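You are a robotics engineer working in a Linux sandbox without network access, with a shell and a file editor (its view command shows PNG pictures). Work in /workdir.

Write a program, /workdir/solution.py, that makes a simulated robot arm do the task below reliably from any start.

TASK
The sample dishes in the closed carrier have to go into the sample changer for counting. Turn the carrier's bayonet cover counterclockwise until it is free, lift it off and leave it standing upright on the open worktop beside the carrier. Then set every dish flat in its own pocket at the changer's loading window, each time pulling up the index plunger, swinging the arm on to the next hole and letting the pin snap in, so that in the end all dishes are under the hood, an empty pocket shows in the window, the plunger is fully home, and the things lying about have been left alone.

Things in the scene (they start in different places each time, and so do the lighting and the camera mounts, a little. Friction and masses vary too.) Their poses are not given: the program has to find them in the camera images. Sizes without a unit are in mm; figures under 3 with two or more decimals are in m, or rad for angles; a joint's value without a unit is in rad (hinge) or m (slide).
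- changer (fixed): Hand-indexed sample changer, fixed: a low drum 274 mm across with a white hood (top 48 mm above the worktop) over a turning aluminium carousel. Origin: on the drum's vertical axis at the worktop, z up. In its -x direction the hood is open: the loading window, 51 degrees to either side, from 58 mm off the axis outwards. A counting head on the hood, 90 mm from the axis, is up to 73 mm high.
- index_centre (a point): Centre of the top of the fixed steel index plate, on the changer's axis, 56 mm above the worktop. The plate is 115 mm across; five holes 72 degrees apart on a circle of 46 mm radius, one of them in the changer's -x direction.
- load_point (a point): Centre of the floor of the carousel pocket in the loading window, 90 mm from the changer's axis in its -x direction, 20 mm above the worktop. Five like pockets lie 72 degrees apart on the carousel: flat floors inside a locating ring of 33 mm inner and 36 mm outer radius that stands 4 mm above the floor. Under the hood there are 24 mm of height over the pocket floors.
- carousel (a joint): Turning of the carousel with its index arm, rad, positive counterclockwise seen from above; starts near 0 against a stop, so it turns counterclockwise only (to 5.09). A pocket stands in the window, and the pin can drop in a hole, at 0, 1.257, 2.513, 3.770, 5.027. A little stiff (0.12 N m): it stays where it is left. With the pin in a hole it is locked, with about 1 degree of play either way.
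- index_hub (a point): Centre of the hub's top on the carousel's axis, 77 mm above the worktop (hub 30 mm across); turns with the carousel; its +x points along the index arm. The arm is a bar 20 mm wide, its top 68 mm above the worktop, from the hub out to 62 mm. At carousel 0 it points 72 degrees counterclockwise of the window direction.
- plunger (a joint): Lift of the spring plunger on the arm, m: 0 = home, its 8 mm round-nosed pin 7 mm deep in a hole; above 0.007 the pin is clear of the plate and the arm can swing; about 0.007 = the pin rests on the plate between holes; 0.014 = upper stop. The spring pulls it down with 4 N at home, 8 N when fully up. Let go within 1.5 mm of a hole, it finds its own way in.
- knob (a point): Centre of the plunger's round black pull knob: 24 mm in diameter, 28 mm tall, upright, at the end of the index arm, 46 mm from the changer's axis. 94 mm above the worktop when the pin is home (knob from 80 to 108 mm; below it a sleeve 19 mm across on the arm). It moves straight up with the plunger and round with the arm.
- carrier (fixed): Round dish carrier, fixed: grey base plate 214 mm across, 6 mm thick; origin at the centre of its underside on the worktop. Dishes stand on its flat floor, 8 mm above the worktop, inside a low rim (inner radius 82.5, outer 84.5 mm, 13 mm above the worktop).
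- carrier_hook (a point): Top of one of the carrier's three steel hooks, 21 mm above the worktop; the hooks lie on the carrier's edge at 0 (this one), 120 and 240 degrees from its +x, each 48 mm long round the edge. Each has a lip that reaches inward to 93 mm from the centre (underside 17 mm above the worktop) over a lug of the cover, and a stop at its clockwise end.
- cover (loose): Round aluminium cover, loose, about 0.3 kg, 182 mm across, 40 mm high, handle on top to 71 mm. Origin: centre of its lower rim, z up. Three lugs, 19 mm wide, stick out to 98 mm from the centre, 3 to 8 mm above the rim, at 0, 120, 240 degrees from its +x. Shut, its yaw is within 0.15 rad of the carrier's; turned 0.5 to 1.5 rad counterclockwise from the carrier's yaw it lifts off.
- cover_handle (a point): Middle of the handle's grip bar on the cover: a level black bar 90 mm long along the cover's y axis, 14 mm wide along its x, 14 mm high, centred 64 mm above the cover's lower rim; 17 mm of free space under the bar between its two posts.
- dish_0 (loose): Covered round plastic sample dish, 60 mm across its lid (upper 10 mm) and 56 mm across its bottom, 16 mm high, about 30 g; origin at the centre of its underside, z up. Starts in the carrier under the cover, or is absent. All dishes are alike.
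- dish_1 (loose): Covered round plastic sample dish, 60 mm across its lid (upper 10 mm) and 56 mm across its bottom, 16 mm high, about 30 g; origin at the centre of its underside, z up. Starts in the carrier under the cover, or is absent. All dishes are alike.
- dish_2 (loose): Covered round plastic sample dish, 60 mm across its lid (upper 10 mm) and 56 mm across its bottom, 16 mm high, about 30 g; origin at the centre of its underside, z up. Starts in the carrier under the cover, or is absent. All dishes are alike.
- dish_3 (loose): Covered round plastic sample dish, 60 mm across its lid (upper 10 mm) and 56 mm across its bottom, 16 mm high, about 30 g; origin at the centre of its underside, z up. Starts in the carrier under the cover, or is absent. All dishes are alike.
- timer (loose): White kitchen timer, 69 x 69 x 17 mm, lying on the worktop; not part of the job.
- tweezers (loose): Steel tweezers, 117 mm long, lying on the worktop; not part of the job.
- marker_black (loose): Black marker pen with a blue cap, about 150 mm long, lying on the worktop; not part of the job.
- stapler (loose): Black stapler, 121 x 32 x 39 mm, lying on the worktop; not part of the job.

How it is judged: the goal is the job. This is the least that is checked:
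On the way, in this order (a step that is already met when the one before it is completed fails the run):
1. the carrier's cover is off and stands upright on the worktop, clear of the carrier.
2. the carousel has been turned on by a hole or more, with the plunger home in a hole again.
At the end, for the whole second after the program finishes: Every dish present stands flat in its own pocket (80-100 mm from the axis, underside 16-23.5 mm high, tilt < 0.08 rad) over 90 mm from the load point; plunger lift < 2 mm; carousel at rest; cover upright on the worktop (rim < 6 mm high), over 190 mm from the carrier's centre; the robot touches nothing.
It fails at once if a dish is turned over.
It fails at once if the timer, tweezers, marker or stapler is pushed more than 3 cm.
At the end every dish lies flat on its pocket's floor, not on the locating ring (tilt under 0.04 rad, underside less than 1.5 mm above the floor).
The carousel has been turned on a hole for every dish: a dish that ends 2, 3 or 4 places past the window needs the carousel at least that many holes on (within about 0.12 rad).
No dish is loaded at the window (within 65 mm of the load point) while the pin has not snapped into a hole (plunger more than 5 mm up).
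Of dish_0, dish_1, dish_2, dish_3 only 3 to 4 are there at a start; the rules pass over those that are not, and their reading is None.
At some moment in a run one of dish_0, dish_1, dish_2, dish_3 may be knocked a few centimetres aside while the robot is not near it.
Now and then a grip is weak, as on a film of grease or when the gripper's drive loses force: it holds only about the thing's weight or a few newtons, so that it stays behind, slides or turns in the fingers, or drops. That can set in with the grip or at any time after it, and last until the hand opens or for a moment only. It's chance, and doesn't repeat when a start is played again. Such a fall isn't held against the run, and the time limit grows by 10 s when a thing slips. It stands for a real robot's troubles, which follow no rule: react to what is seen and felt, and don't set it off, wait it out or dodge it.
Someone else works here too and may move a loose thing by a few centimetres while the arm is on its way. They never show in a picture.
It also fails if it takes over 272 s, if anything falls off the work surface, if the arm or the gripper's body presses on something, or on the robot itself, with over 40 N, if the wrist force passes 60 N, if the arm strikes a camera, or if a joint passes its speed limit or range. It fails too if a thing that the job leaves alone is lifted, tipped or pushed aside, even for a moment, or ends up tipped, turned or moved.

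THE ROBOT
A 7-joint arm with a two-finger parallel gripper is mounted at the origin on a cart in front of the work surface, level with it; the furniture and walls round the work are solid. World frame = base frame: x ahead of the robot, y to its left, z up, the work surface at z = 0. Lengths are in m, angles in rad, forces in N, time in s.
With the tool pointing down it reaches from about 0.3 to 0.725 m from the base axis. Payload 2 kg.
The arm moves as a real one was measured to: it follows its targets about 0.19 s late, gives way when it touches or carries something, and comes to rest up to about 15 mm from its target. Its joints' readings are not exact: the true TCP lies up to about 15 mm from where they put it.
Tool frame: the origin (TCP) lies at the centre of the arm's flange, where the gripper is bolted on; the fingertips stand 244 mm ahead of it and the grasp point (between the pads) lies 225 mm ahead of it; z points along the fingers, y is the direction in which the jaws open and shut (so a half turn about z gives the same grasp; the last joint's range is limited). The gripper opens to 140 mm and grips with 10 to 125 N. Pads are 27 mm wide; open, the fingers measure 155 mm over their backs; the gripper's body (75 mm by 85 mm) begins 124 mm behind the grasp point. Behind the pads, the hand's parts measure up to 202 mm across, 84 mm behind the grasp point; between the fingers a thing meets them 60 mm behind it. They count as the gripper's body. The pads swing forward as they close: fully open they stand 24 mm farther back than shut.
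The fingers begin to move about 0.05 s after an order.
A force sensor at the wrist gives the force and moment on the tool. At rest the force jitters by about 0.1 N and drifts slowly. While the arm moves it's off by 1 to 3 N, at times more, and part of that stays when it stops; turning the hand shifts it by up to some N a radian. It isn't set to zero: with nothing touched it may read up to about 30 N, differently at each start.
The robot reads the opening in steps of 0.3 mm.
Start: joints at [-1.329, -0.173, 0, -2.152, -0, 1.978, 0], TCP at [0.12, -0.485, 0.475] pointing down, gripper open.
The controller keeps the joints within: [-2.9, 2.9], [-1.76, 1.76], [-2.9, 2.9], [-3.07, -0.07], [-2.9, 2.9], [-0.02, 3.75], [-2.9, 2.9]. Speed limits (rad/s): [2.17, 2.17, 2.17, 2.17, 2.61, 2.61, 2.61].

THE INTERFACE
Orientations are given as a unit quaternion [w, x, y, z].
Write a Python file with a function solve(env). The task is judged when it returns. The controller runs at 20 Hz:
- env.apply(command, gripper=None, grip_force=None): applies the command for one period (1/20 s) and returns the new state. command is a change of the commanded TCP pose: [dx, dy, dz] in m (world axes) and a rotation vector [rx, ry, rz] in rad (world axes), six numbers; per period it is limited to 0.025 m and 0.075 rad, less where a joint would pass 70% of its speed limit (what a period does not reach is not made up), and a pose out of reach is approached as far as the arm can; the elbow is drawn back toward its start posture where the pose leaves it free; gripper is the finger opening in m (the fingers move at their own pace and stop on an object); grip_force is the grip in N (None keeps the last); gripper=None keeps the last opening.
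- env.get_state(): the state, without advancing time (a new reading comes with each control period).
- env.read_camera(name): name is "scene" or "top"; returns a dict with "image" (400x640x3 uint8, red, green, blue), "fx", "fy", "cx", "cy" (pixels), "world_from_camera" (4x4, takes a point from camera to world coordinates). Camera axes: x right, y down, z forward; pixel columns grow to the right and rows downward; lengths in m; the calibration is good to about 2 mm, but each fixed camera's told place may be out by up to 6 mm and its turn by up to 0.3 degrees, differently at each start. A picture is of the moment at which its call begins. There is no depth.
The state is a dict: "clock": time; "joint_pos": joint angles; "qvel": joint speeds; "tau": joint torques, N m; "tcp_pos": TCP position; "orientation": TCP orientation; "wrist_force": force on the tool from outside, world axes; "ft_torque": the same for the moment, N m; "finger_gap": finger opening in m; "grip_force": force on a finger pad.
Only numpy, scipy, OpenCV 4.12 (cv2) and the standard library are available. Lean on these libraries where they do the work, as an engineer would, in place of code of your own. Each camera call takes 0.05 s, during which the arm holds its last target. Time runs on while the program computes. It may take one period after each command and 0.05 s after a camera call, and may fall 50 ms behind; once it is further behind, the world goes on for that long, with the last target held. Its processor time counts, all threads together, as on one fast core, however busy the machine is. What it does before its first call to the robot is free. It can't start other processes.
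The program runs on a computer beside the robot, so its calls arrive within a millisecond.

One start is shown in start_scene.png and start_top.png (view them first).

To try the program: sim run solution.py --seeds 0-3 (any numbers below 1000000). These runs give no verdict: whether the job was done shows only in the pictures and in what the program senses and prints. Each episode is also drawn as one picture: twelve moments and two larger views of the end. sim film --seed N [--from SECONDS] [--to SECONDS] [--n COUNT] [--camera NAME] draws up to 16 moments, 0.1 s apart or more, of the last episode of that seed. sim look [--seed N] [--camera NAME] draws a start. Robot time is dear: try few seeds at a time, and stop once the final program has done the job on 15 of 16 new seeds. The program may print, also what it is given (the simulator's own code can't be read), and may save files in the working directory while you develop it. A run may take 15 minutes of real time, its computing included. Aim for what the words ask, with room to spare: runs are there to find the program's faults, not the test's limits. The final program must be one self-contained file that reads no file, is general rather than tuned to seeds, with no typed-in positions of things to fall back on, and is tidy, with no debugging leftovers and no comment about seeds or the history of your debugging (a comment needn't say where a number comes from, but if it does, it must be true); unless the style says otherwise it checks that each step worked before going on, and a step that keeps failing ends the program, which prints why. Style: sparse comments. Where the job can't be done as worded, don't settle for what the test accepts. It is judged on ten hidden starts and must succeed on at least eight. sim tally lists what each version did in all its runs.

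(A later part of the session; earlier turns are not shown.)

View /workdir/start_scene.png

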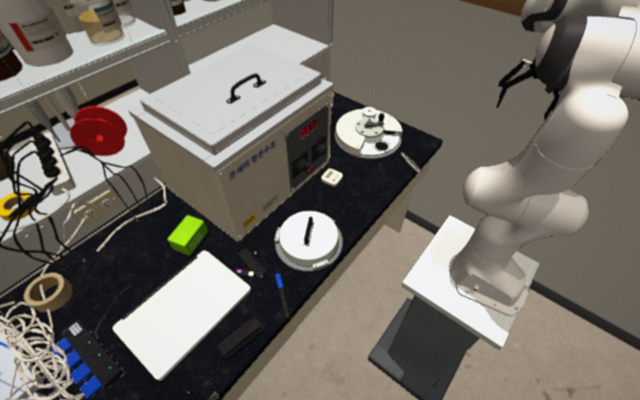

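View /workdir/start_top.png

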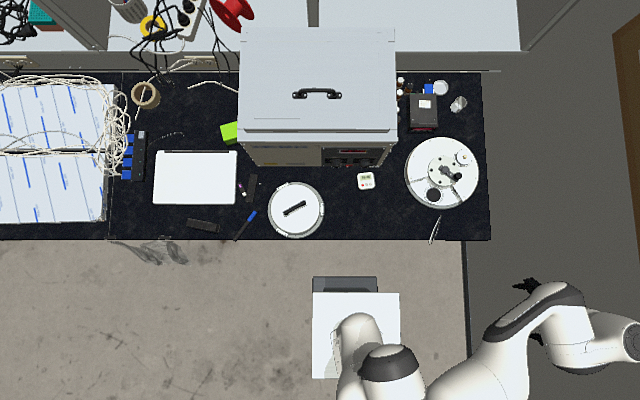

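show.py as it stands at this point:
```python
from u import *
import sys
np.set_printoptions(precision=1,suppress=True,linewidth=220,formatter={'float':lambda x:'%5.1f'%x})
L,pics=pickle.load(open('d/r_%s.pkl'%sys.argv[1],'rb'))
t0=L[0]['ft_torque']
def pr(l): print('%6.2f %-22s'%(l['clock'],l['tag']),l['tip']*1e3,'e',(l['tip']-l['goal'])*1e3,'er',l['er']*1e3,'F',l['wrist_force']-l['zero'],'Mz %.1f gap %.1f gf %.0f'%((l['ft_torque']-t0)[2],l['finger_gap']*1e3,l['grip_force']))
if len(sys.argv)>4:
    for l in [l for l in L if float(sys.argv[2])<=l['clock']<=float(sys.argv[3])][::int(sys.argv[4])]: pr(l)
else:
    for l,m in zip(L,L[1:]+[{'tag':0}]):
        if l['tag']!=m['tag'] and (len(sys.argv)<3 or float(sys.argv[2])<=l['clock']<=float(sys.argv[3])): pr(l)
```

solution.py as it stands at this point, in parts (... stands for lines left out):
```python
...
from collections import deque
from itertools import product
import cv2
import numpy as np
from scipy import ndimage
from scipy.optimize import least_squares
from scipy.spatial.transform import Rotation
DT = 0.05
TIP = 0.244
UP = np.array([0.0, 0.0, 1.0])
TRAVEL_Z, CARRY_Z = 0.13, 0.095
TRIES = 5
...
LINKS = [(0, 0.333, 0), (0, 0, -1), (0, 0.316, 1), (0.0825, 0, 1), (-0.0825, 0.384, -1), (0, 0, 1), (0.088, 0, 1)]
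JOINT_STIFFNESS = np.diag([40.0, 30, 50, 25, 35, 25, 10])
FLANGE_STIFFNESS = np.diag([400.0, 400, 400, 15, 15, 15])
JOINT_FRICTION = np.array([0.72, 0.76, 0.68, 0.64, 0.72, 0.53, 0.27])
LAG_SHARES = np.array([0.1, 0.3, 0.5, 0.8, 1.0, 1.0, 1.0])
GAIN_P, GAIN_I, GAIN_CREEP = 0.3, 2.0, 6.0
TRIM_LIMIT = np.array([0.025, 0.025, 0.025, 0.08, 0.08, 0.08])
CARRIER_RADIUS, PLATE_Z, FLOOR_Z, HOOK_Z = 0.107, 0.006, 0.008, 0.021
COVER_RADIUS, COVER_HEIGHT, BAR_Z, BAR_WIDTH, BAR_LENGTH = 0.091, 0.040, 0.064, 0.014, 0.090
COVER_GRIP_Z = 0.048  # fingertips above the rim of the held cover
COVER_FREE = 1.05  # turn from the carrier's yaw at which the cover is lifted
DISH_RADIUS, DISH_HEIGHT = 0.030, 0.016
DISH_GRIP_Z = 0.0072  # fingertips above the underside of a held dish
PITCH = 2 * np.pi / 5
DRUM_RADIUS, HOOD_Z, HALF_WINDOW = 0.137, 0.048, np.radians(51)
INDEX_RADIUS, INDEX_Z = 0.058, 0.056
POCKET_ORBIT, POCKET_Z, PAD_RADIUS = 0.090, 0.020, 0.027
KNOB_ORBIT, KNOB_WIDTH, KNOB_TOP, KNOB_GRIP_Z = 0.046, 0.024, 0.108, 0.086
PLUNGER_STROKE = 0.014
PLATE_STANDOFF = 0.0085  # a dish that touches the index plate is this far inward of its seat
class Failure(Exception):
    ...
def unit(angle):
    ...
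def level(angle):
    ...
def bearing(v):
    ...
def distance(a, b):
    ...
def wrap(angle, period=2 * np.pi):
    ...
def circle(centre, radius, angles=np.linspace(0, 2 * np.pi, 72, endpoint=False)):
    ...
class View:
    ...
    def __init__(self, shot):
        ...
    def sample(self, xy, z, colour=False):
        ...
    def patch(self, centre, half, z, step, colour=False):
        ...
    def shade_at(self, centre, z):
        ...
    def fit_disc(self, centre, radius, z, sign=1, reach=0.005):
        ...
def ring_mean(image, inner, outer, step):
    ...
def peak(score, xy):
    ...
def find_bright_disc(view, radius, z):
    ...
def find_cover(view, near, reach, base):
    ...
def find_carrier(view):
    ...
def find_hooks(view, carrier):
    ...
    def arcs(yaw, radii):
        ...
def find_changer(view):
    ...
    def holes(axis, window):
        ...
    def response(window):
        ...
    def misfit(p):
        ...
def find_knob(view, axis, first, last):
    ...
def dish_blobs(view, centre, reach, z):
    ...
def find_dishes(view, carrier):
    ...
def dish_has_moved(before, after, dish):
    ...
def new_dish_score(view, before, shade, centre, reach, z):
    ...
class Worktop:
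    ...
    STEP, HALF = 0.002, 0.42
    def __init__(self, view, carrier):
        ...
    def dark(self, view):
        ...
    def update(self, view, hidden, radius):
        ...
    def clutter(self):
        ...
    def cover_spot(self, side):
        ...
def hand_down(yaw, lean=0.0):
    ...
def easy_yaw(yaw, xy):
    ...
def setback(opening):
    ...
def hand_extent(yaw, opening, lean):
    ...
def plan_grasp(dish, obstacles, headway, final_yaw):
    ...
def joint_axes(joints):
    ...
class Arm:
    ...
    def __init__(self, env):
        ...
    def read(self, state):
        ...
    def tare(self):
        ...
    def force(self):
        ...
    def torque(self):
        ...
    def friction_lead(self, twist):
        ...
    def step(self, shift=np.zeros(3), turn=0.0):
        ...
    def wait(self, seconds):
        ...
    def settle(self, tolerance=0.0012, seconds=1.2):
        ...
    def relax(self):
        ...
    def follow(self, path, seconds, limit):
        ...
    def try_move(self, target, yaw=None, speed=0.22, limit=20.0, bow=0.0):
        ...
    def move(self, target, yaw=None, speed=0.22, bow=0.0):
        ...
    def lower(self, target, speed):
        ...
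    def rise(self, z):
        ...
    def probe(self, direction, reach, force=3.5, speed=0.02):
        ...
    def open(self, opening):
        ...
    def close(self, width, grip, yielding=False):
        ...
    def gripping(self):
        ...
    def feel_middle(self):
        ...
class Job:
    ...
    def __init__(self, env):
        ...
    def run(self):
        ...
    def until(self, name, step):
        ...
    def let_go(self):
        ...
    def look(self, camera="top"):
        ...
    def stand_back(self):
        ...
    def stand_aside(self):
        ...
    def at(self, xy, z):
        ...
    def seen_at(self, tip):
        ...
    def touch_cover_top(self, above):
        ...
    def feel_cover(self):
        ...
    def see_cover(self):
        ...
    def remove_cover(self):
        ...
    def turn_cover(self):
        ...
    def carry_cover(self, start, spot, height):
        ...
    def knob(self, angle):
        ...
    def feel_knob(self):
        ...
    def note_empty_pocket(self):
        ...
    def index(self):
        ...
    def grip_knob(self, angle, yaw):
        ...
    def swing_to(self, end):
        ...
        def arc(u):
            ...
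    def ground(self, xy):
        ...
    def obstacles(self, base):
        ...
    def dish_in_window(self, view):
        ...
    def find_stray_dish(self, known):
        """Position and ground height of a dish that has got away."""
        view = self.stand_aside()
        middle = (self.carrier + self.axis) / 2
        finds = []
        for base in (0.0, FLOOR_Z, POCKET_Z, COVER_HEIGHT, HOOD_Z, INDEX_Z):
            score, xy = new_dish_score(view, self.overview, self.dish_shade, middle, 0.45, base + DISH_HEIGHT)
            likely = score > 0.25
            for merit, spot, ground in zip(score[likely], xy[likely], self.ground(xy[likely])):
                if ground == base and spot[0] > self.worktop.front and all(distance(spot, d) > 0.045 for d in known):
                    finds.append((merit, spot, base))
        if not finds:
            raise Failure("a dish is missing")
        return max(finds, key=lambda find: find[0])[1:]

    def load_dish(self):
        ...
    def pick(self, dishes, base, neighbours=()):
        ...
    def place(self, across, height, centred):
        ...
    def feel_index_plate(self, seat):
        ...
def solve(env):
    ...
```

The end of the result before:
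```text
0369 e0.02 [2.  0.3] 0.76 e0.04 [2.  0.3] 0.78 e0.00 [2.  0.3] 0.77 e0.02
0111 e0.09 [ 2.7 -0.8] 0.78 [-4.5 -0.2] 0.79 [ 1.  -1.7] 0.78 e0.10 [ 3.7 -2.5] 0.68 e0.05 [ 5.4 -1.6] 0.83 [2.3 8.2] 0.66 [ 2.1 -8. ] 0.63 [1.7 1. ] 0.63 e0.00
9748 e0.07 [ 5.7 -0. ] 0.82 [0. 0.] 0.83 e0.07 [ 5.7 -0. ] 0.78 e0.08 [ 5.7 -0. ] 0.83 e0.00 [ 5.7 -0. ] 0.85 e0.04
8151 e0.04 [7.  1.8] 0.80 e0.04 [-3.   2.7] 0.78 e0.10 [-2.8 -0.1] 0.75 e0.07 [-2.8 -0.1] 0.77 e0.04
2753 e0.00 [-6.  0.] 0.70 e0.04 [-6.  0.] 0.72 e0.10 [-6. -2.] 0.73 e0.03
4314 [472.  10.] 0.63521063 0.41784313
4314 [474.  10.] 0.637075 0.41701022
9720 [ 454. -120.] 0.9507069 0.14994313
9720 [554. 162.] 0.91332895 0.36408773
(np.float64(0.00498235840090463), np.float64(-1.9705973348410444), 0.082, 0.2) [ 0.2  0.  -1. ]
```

```bash
cd /workdir; sed -i 's/for base in (0.0, FLOOR_Z, POCKET_Z, COVER_HEIGHT, HOOD_Z, INDEX_Z)/for base in (0.0, FLOOR_Z, POCKET_Z, COVER_HEIGHT, HOOD_Z)/; s/likely = score > 0.25/likely = score > 0.3/' solution.py
mk(){ cat solution.py exp.py > $1; echo "FAULTS=$2" >> $1; cat harness.py >> $1; }
mk x1.py "[('carry_cover',lambda a,j,p:a.tip[2]>.07),('place',lambda a,j,p:j.holes_done==1 and p[1]<j.cover[1]+.06),('place',lambda a,j,p:j.holes_done==2 and distance(p,j.pocket)<.03)]"
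mk x2.py "[('place',lambda a,j,p:j.holes_done==0 and p[1]<j.pocket[1]+.04),('place',lambda a,j,p:j.holes_done==2 and distance(p,j.carrier)>.085)]"
sim run x1.py --seeds 6; sim run x2.py --seeds 7
```

```text
seed 6: ran (172.06 s, 0.66 s of it while the program computed)
  peaks (forces smoothed over 0.04 s; joint_speed as a share of its limit): {'wrist_N': 13.89, 'joint_speed': 0.7}; upsets: ['dish_0 knocked at 25.5 s']
  printed:
    FAULT 0 carry_cover 23.3 [0.4796 0.2214 0.0722]
    24 s, taking the cover off: it slipped out of the fingers
    plan [0.4928 0.1748] 0.010995673431533159 -2.089873278187753 0.082 0.0
    seat [ 0.0005 -0.0002  0.0003]
    plan [0.5043 0.2655] 0.010990103476304991 -2.066168124584661 0.082 0.0
    93 s, loading a dish: it slipped out of the fingers
    plan [0.5042 0.2656] 0.010990017181491254 -2.0660242998951004 0.082 0.0
    FAULT 1 place 103.3 [0.4793 0.0542 0.0944]
    104 s, loading a dish: it slipped out of the fingers
    plan [0.4711 0.0083] 0.010622311988104895 -1.4531823109178355 0.082 0.0
    plate -0.008079065926973291
    seat [ 0.0012 -0.0003 -0.0003]
    plan [0.4223 0.2001] 0.010439440493936329 -1.1483964873035564 0.082 0.0
    FAULT 2 place 141.9 [ 0.4818 -0.241   0.0978]
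    142 s, loading a dish: it slipped out of the fingers
    plan [ 0.4996 -0.249 ] 0.010982343238393257 -2.0532343947317706 0.082 0.0
    plate -0.0021276733725081355
    seat [ 0.0013 -0.0004 -0.0001]
    Done: 3 dishes loaded in 170 s
    log 4314
seed 6 drawn, picture: /workdir/pics/film_24_6.png
1 run
seed 7: ran (206.14 s, 0.69 s of it while the program computed)
  peaks (forces smoothed over 0.04 s; joint_speed as a share of its limit): {'wrist_N': 15.67, 'joint_speed': 0.61}; upsets: ['dish_1 knocked at 30.2 s']
  printed:
    plan [0.3969 0.2357] 0.010734215521893327 -1.7749311218252313 0.082 0.0
    FAULT 0 place 51.1 [ 0.4825 -0.1679  0.0985]
    52 s, loading a dish: it slipped out of the fingers
    plan [ 0.5235 -0.2013] 0.01098794514245845 -2.197813822767102 0.082 0.0
    plate -0.008857672212921306
    seat [ 0.0015 -0.0004  0.0037]
    66 s, loading a dish: the dish does not sit on the pocket's floor
    plan [ 0.5135 -0.1973] 0.01098778669619332 -2.1975497456585504 0.082 0.0
    plate -0.004233916819921662
    seat [ 0.0014 -0.0005 -0.0001]
    plan [0.4591 0.2933] 0.010997338169687744 -2.2223416358567887 0.082 0.0
    seat [ 0.0012 -0.0004 -0.0001]
    plan [0.5017 0.2335] 0.010650329074933143 -1.6351203768915912 0.082 0.0
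    123 s, loading a dish: it slipped out of the fingers
    plan [0.5019 0.2339] 0.010650077091698268 -1.634700404833466 0.082 0.0
    FAULT 1 place 132.7 [0.4956 0.1563 0.0928]
    133 s, loading a dish: it slipped out of the fingers
    plan [0.5239 0.1605] 0.010913390025662927 -2.0735552947745632 0.082 0.0
    plate -0.0077672189537380245
    seat [ 0.001  -0.0003  0.0067]
    152 s, loading a dish: the dish does not sit on the pocket's floor
    plan [ 0.5112 -0.1979] 0.010989313661997475 -2.200094688665475 0.082 0.0
    plate -0.002685130209308809
    seat [ 0.0013 -0.0004 -0.0001]
    plan [0.4443 0.192 ] 0.010973037763121198 -2.262842313467699 0.082 0.0
    seat [ 0.0006 -0.0001  0.0002]
    Done: 4 dishes loaded in 205 s
    log 9720
seed 7 drawn, picture: /workdir/pics/film_25_7.png
1 run
```

```bash
cd /workdir; python3 show.py 4314 91.3 93.2 2; python3 show.py 9720 121.2 123.2 2; python3 show.py 9720 138 153
```

View /workdir/pics/film_25_7.png

```text
 91.33 pick:871/lower         [513.5 264.1  35.6] e [  0.6  -0.5   5.3] er [  2.9  -0.2   1.9] F [ -0.2  -0.2  -0.2] Mz -0.3 gap 81.8 gf 0
 91.42 pick:871/lower         [513.6 264.5  34.5] e [  0.6  -0.2   8.0] er [  1.6   0.7   3.5] F [  0.1  -0.4   0.4] Mz -0.3 gap 81.8 gf 0
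 91.53 pick:871/lower         [513.4 264.5  31.9] e [  0.5  -0.1   9.3] er [  1.2   1.3   3.7] F [ -0.7  -0.2   0.4] Mz -0.3 gap 81.8 gf 0
 91.62 pick:871/lower         [513.2 264.3  28.0] e [  0.3  -0.4   8.8] er [  1.7   1.4   3.4] F [ -0.2  -0.1  -1.7] Mz -0.3 gap 81.8 gf 0
 91.72 pick:871/lower         [512.9 264.2  23.6] e [  0.0  -0.4   7.0] er [  1.8   0.7   3.4] F [  0.9  -1.4  -1.3] Mz -0.3 gap 81.8 gf 0
 91.83 pick:871/lower         [512.8 264.4  19.6] e [ -0.1  -0.2   4.5] er [  1.3  -0.5   3.7] F [ -0.4  -0.8  -0.3] Mz -0.3 gap 81.8 gf 0
 91.92 pick:873/settle        [512.8 264.5  16.8] e [ -0.1  -0.2   1.8] er [  1.1  -1.2   3.7] F [  0.4  -0.6  -0.5] Mz -0.2 gap 81.8 gf 0
 92.03 pick:873/settle        [512.8 264.3  15.6] e [ -0.1  -0.3   0.6] er [  1.5  -1.5   3.3] F [  0.2  -0.6  -0.9] Mz -0.3 gap 81.8 gf 0
 92.12 pick:874/close         [513.0 264.3  15.5] e [  0.0  -0.3   0.5] er [  1.6  -1.0   2.8] F [ -0.1  -0.0   0.0] Mz -0.3 gap 81.8 gf 0
 92.22 pick:874/close         [513.1 264.6  15.5] e [  0.2  -0.1   0.5] er [  1.1  -0.4   2.2] F [  0.2  -0.4   0.2] Mz -0.2 gap 72.0 gf 0
 92.33 pick:874/close         [513.2 264.7  15.5] e [  0.2   0.1   0.5] er [  0.8  -0.3   1.7] F [ -0.4  -0.2   0.1] Mz -0.3 gap 62.3 gf 0
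 92.42 pick:874/close         [513.6 265.1  16.0] e [  0.7   0.5   1.1] er [ -0.2   1.1   1.3] F [ -0.1  -0.0  -0.6] Mz -0.3 gap 56.9 gf 31
 92.53 pick:874/close         [513.5 265.1  15.9] e [  0.6   0.4   0.9] er [ -0.2   0.9   1.2] F [ -0.7  -0.2   2.2] Mz -0.3 gap 56.9 gf 31
 92.62 pick:874/close         [513.5 265.0  15.8] e [  0.5   0.4   0.8] er [ -0.2   0.8   0.9] F [  0.3   0.5  -0.1] Mz -0.3 gap 58.5 gf 10
 92.72 pick:874/close         [513.3 264.9  15.6] e [  0.4   0.2   0.7] er [  0.2   0.5   0.8] F [  0.3   0.2  -0.3] Mz -0.3 gap 59.4 gf 1
 92.83 pick:880/rise          [513.3 264.9  15.6] e [  0.4   0.2  -1.9] er [  0.3   0.4   0.7] F [ -0.2  -0.2   0.4] Mz -0.3 gap 59.4 gf 1
 92.92 pick:880/rise          [513.3 264.9  15.5] e [  0.3   0.2  -9.0] er [  0.3   0.3   0.7] F [ -0.5  -0.2  -0.0] Mz -0.3 gap 59.4 gf 1
 93.03 pick:880/rise          [513.8 265.0  16.7] e [  0.9   0.4 -18.8] er [ -0.7   1.7   0.6] F [ -0.7   0.0   0.1] Mz -0.3 gap 59.4 gf 1
 93.12 pick:880/rise          [514.3 264.9  21.5] e [  1.3   0.2 -27.5] er [ -0.7   1.6   0.8] F [ -0.1   0.1  -1.5] Mz -0.2 gap 59.1 gf 1
121.22 pick:871/lower         [507.8 230.3  35.5] e [ -0.1  -0.3  -0.1] er [  1.1  -2.4   0.6] F [ -0.2  -0.0  -0.0] Mz -0.0 gap 81.8 gf 0
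121.33 pick:871/lower         [507.9 230.3  35.5] e [  0.0  -0.3   1.2] er [  1.7  -1.6   0.1] F [  0.1   0.0  -0.5] Mz -0.0 gap 81.8 gf 0
121.42 pick:871/lower         [508.4 230.0  35.4] e [  0.5  -0.6   3.7] er [  2.7  -0.2   0.2] F [  0.2  -0.4  -0.4] Mz -0.0 gap 81.8 gf 0
121.53 pick:871/lower         [508.5 229.8  34.7] e [  0.6  -0.8   6.6] er [  2.6   1.1   1.0] F [  0.6   0.2   0.4] Mz -0.0 gap 81.8 gf 0
121.62 pick:871/lower         [508.2 229.8  32.9] e [  0.3  -0.7   8.6] er [  1.9   1.9   1.9] F [  0.3   0.2  -0.0] Mz -0.0 gap 81.8 gf 0
121.72 pick:871/lower         [507.9 229.7  29.7] e [  0.0  -0.8   9.1] er [  1.9   2.3   1.8] F [ -0.1   0.7   0.2] Mz -0.0 gap 81.8 gf 0
121.83 pick:871/lower         [507.8 229.7  25.6] e [ -0.1  -0.8   8.2] er [  2.1   1.8   1.8] F [  0.0   1.0  -0.4] Mz -0.0 gap 81.8 gf 0
121.92 pick:871/lower         [507.9 229.9  21.5] e [  0.0  -0.7   6.2] er [  1.9   1.1   2.2] F [ -0.3   0.4  -0.2] Mz -0.0 gap 81.8 gf 0
122.03 pick:871/lower         [508.0 230.0  18.0] e [  0.0  -0.6   3.4] er [  1.7   0.3   2.9] F [ -0.5   0.5  -0.8] Mz -0.0 gap 81.8 gf 0
122.12 pick:873/settle        [507.8 230.0  15.6] e [ -0.1  -0.6   1.0] er [  1.9  -0.4   3.5] F [  0.5   0.2  -0.8] Mz -0.0 gap 81.8 gf 0
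122.22 pick:873/settle        [507.6 229.9  14.9] e [ -0.3  -0.7   0.2] er [  2.4  -1.3   3.4] F [  0.4  -0.1  -0.7] Mz -0.0 gap 81.8 gf 0
122.33 pick:874/close         [507.7 230.1  14.9] e [ -0.2  -0.5   0.2] er [  2.1  -0.8   2.9] F [  0.1  -0.0   0.2] Mz -0.0 gap 77.1 gf 0
122.42 pick:874/close         [507.9 230.3  14.9] e [  0.0  -0.2   0.2] er [  1.5  -0.2   2.3] F [  0.2   0.2   0.2] Mz -0.0 gap 67.0 gf 0
122.53 pick:874/close         [508.1 230.5  15.2] e [  0.2  -0.1   0.5] er [  1.0   0.4   1.9] F [ -0.4  -0.0   0.9] Mz -0.0 gap 57.8 gf 19
122.62 pick:874/close         [508.3 230.6  15.3] e [  0.4  -0.0   0.7] er [  0.6   0.8   1.5] F [  0.3   0.3   1.1] Mz -0.0 gap 56.9 gf 31
122.72 pick:874/close         [508.2 230.5  15.2] e [  0.3  -0.0   0.6] er [  0.6   0.7   1.3] F [ -0.2   0.3   1.4] Mz -0.0 gap 56.9 gf 31
122.83 pick:874/close         [508.1 230.5  15.1] e [  0.2  -0.1   0.5] er [  0.7   0.3   1.0] F [ -0.3   0.2   0.4] Mz -0.0 gap 59.1 gf 2
122.92 pick:880/rise          [508.1 230.5  15.0] e [  0.2  -0.1  -0.2] er [  0.7   0.2   0.8] F [  0.4   0.0   0.3] Mz -0.0 gap 59.1 gf 1
123.03 pick:880/rise          [508.0 230.5  15.0] e [  0.1  -0.1  -5.2] er [  0.8   0.1   0.7] F [  0.1   0.2  -0.1] Mz -0.0 gap 59.1 gf 1
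123.12 pick:880/rise          [508.2 230.5  15.4] e [  0.3  -0.0 -13.9] er [  0.4   0.7   0.6] F [ -0.1  -0.1  -1.1] Mz -0.0 gap 59.1 gf 1
140.62 pick:863/move          [524.6 154.8 112.6] e [ -4.7  -1.7   0.6] er [ -6.2   7.8  -5.0] F [  0.0   2.7  -0.7] Mz -0.0 gap 81.8 gf 0
141.68 pick:868/lower         [528.0 158.7  33.7] e [ -1.2   2.3   5.7] er [ -2.2  -2.6  -3.2] F [ -1.0  -2.0  -1.5] Mz -0.0 gap 81.8 gf 0
142.32 pick:870/settle        [529.8 156.8  28.0] e [  0.6   0.3   0.0] er [  2.6   0.6  -1.8] F [ -0.2  -1.5  -0.5] Mz -0.0 gap 81.8 gf 0
143.18 pick:871/lower         [529.4 156.8   9.9] e [  0.2   0.3   3.1] er [  1.2   1.2   3.4] F [  0.2  -0.5   0.3] Mz -0.1 gap 81.8 gf 0
143.38 pick:873/settle        [528.7 156.4   6.9] e [ -0.6  -0.1   0.2] er [  2.1  -1.5   2.8] F [  0.5   0.1   0.7] Mz -0.0 gap 81.8 gf 0
144.03 pick:874/close         [529.6 156.6   7.2] e [  0.3   0.2   0.5] er [  0.4   0.7   0.8] F [ -0.3  -0.1   2.3] Mz -0.1 gap 56.9 gf 30
144.97 pick:880/rise          [531.6 156.4  88.4] e [  2.4  -0.0  -8.6] er [  0.1   8.0   1.3] F [  0.0   0.0  -2.1] Mz -0.0 gap 56.9 gf 30
146.88 place:890/move         [498.1 -192.8  96.6] e [ -3.9   8.2  -0.4] er [  2.9   6.0  -2.6] F [  0.4   0.2  -1.3] Mz -0.1 gap 55.3 gf 34
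147.57 place:892/lower        [500.9 -199.6  58.4] e [ -1.1   1.4   7.6] er [ -0.6  -2.0  -1.3] F [  0.3  -1.3  -0.8] Mz -0.0 gap 55.3 gf 34
148.03 feel_index_plate:915/settle [502.0 -200.6  49.9] e [  0.0   0.4  -0.8] er [ -0.4  -0.9  -0.3] F [  0.1  -0.4   0.2] Mz -0.1 gap 55.3 gf 34
149.47 feel_index_plate:917/probe [519.0 -213.0  50.7] e [ -6.2   5.5  -0.1] er [ -5.2  -5.8   0.8] F [ -3.4   2.5   1.3] Mz -0.0 gap 55.3 gf 34
149.78 feel_index_plate:922/move [517.7 -212.1  49.2] e [  5.9  -3.7  -1.5] er [ -0.8  -5.6  -5.8] F [  3.8  -3.0  -1.5] Mz -0.1 gap 55.3 gf 34
150.22 place:896/lower        [511.1 -209.4  43.6] e [ -0.7  -1.0   6.8] er [ -0.5  -0.1  -2.8] F [ -0.3   0.3  -0.0] Mz -0.1 gap 55.3 gf 34
151.28 place:897/settle       [511.2 -207.9  36.4] e [ -0.6   0.4  -0.4] er [ -1.1  -1.5  -1.1] F [ -1.1  -0.0  -0.0] Mz -0.1 gap 55.3 gf 34
151.78 place:899/probe        [512.8 -208.7  34.5] e [  1.0  -0.3   5.2] er [  0.6   2.5  -0.1] F [ -0.5   0.8   3.6] Mz -0.1 gap 55.3 gf 34
152.07 place:908/move         [514.1 -209.2  35.3] e [  2.3  -0.8  -2.5] er [  1.8   5.0  -1.1] F [  1.0  -0.0  -3.8] Mz -0.1 gap 55.3 gf 34
152.38 let_go:571/wait        [515.8 -209.4  35.5] e [  1.7  -0.2   0.3] er [  1.6   6.0  -1.2] F [  1.1  -0.3  -3.9] Mz -0.1 gap 55.3 gf 34
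152.78 let_go:573/probe       [515.4 -209.5  34.3] e [  1.3  -0.3  11.0] er [  0.7   3.4   0.2] F [ -1.0   0.5   5.8] Mz -0.1 gap 55.3 gf 34
152.93 let_go:574/open        [514.8 -209.2  32.8] e [ -0.6   0.3  -1.6] er [ -0.5   1.0   0.0] F [  0.1  -0.1  -0.2] Mz -0.1 gap 69.2 gf 0
```

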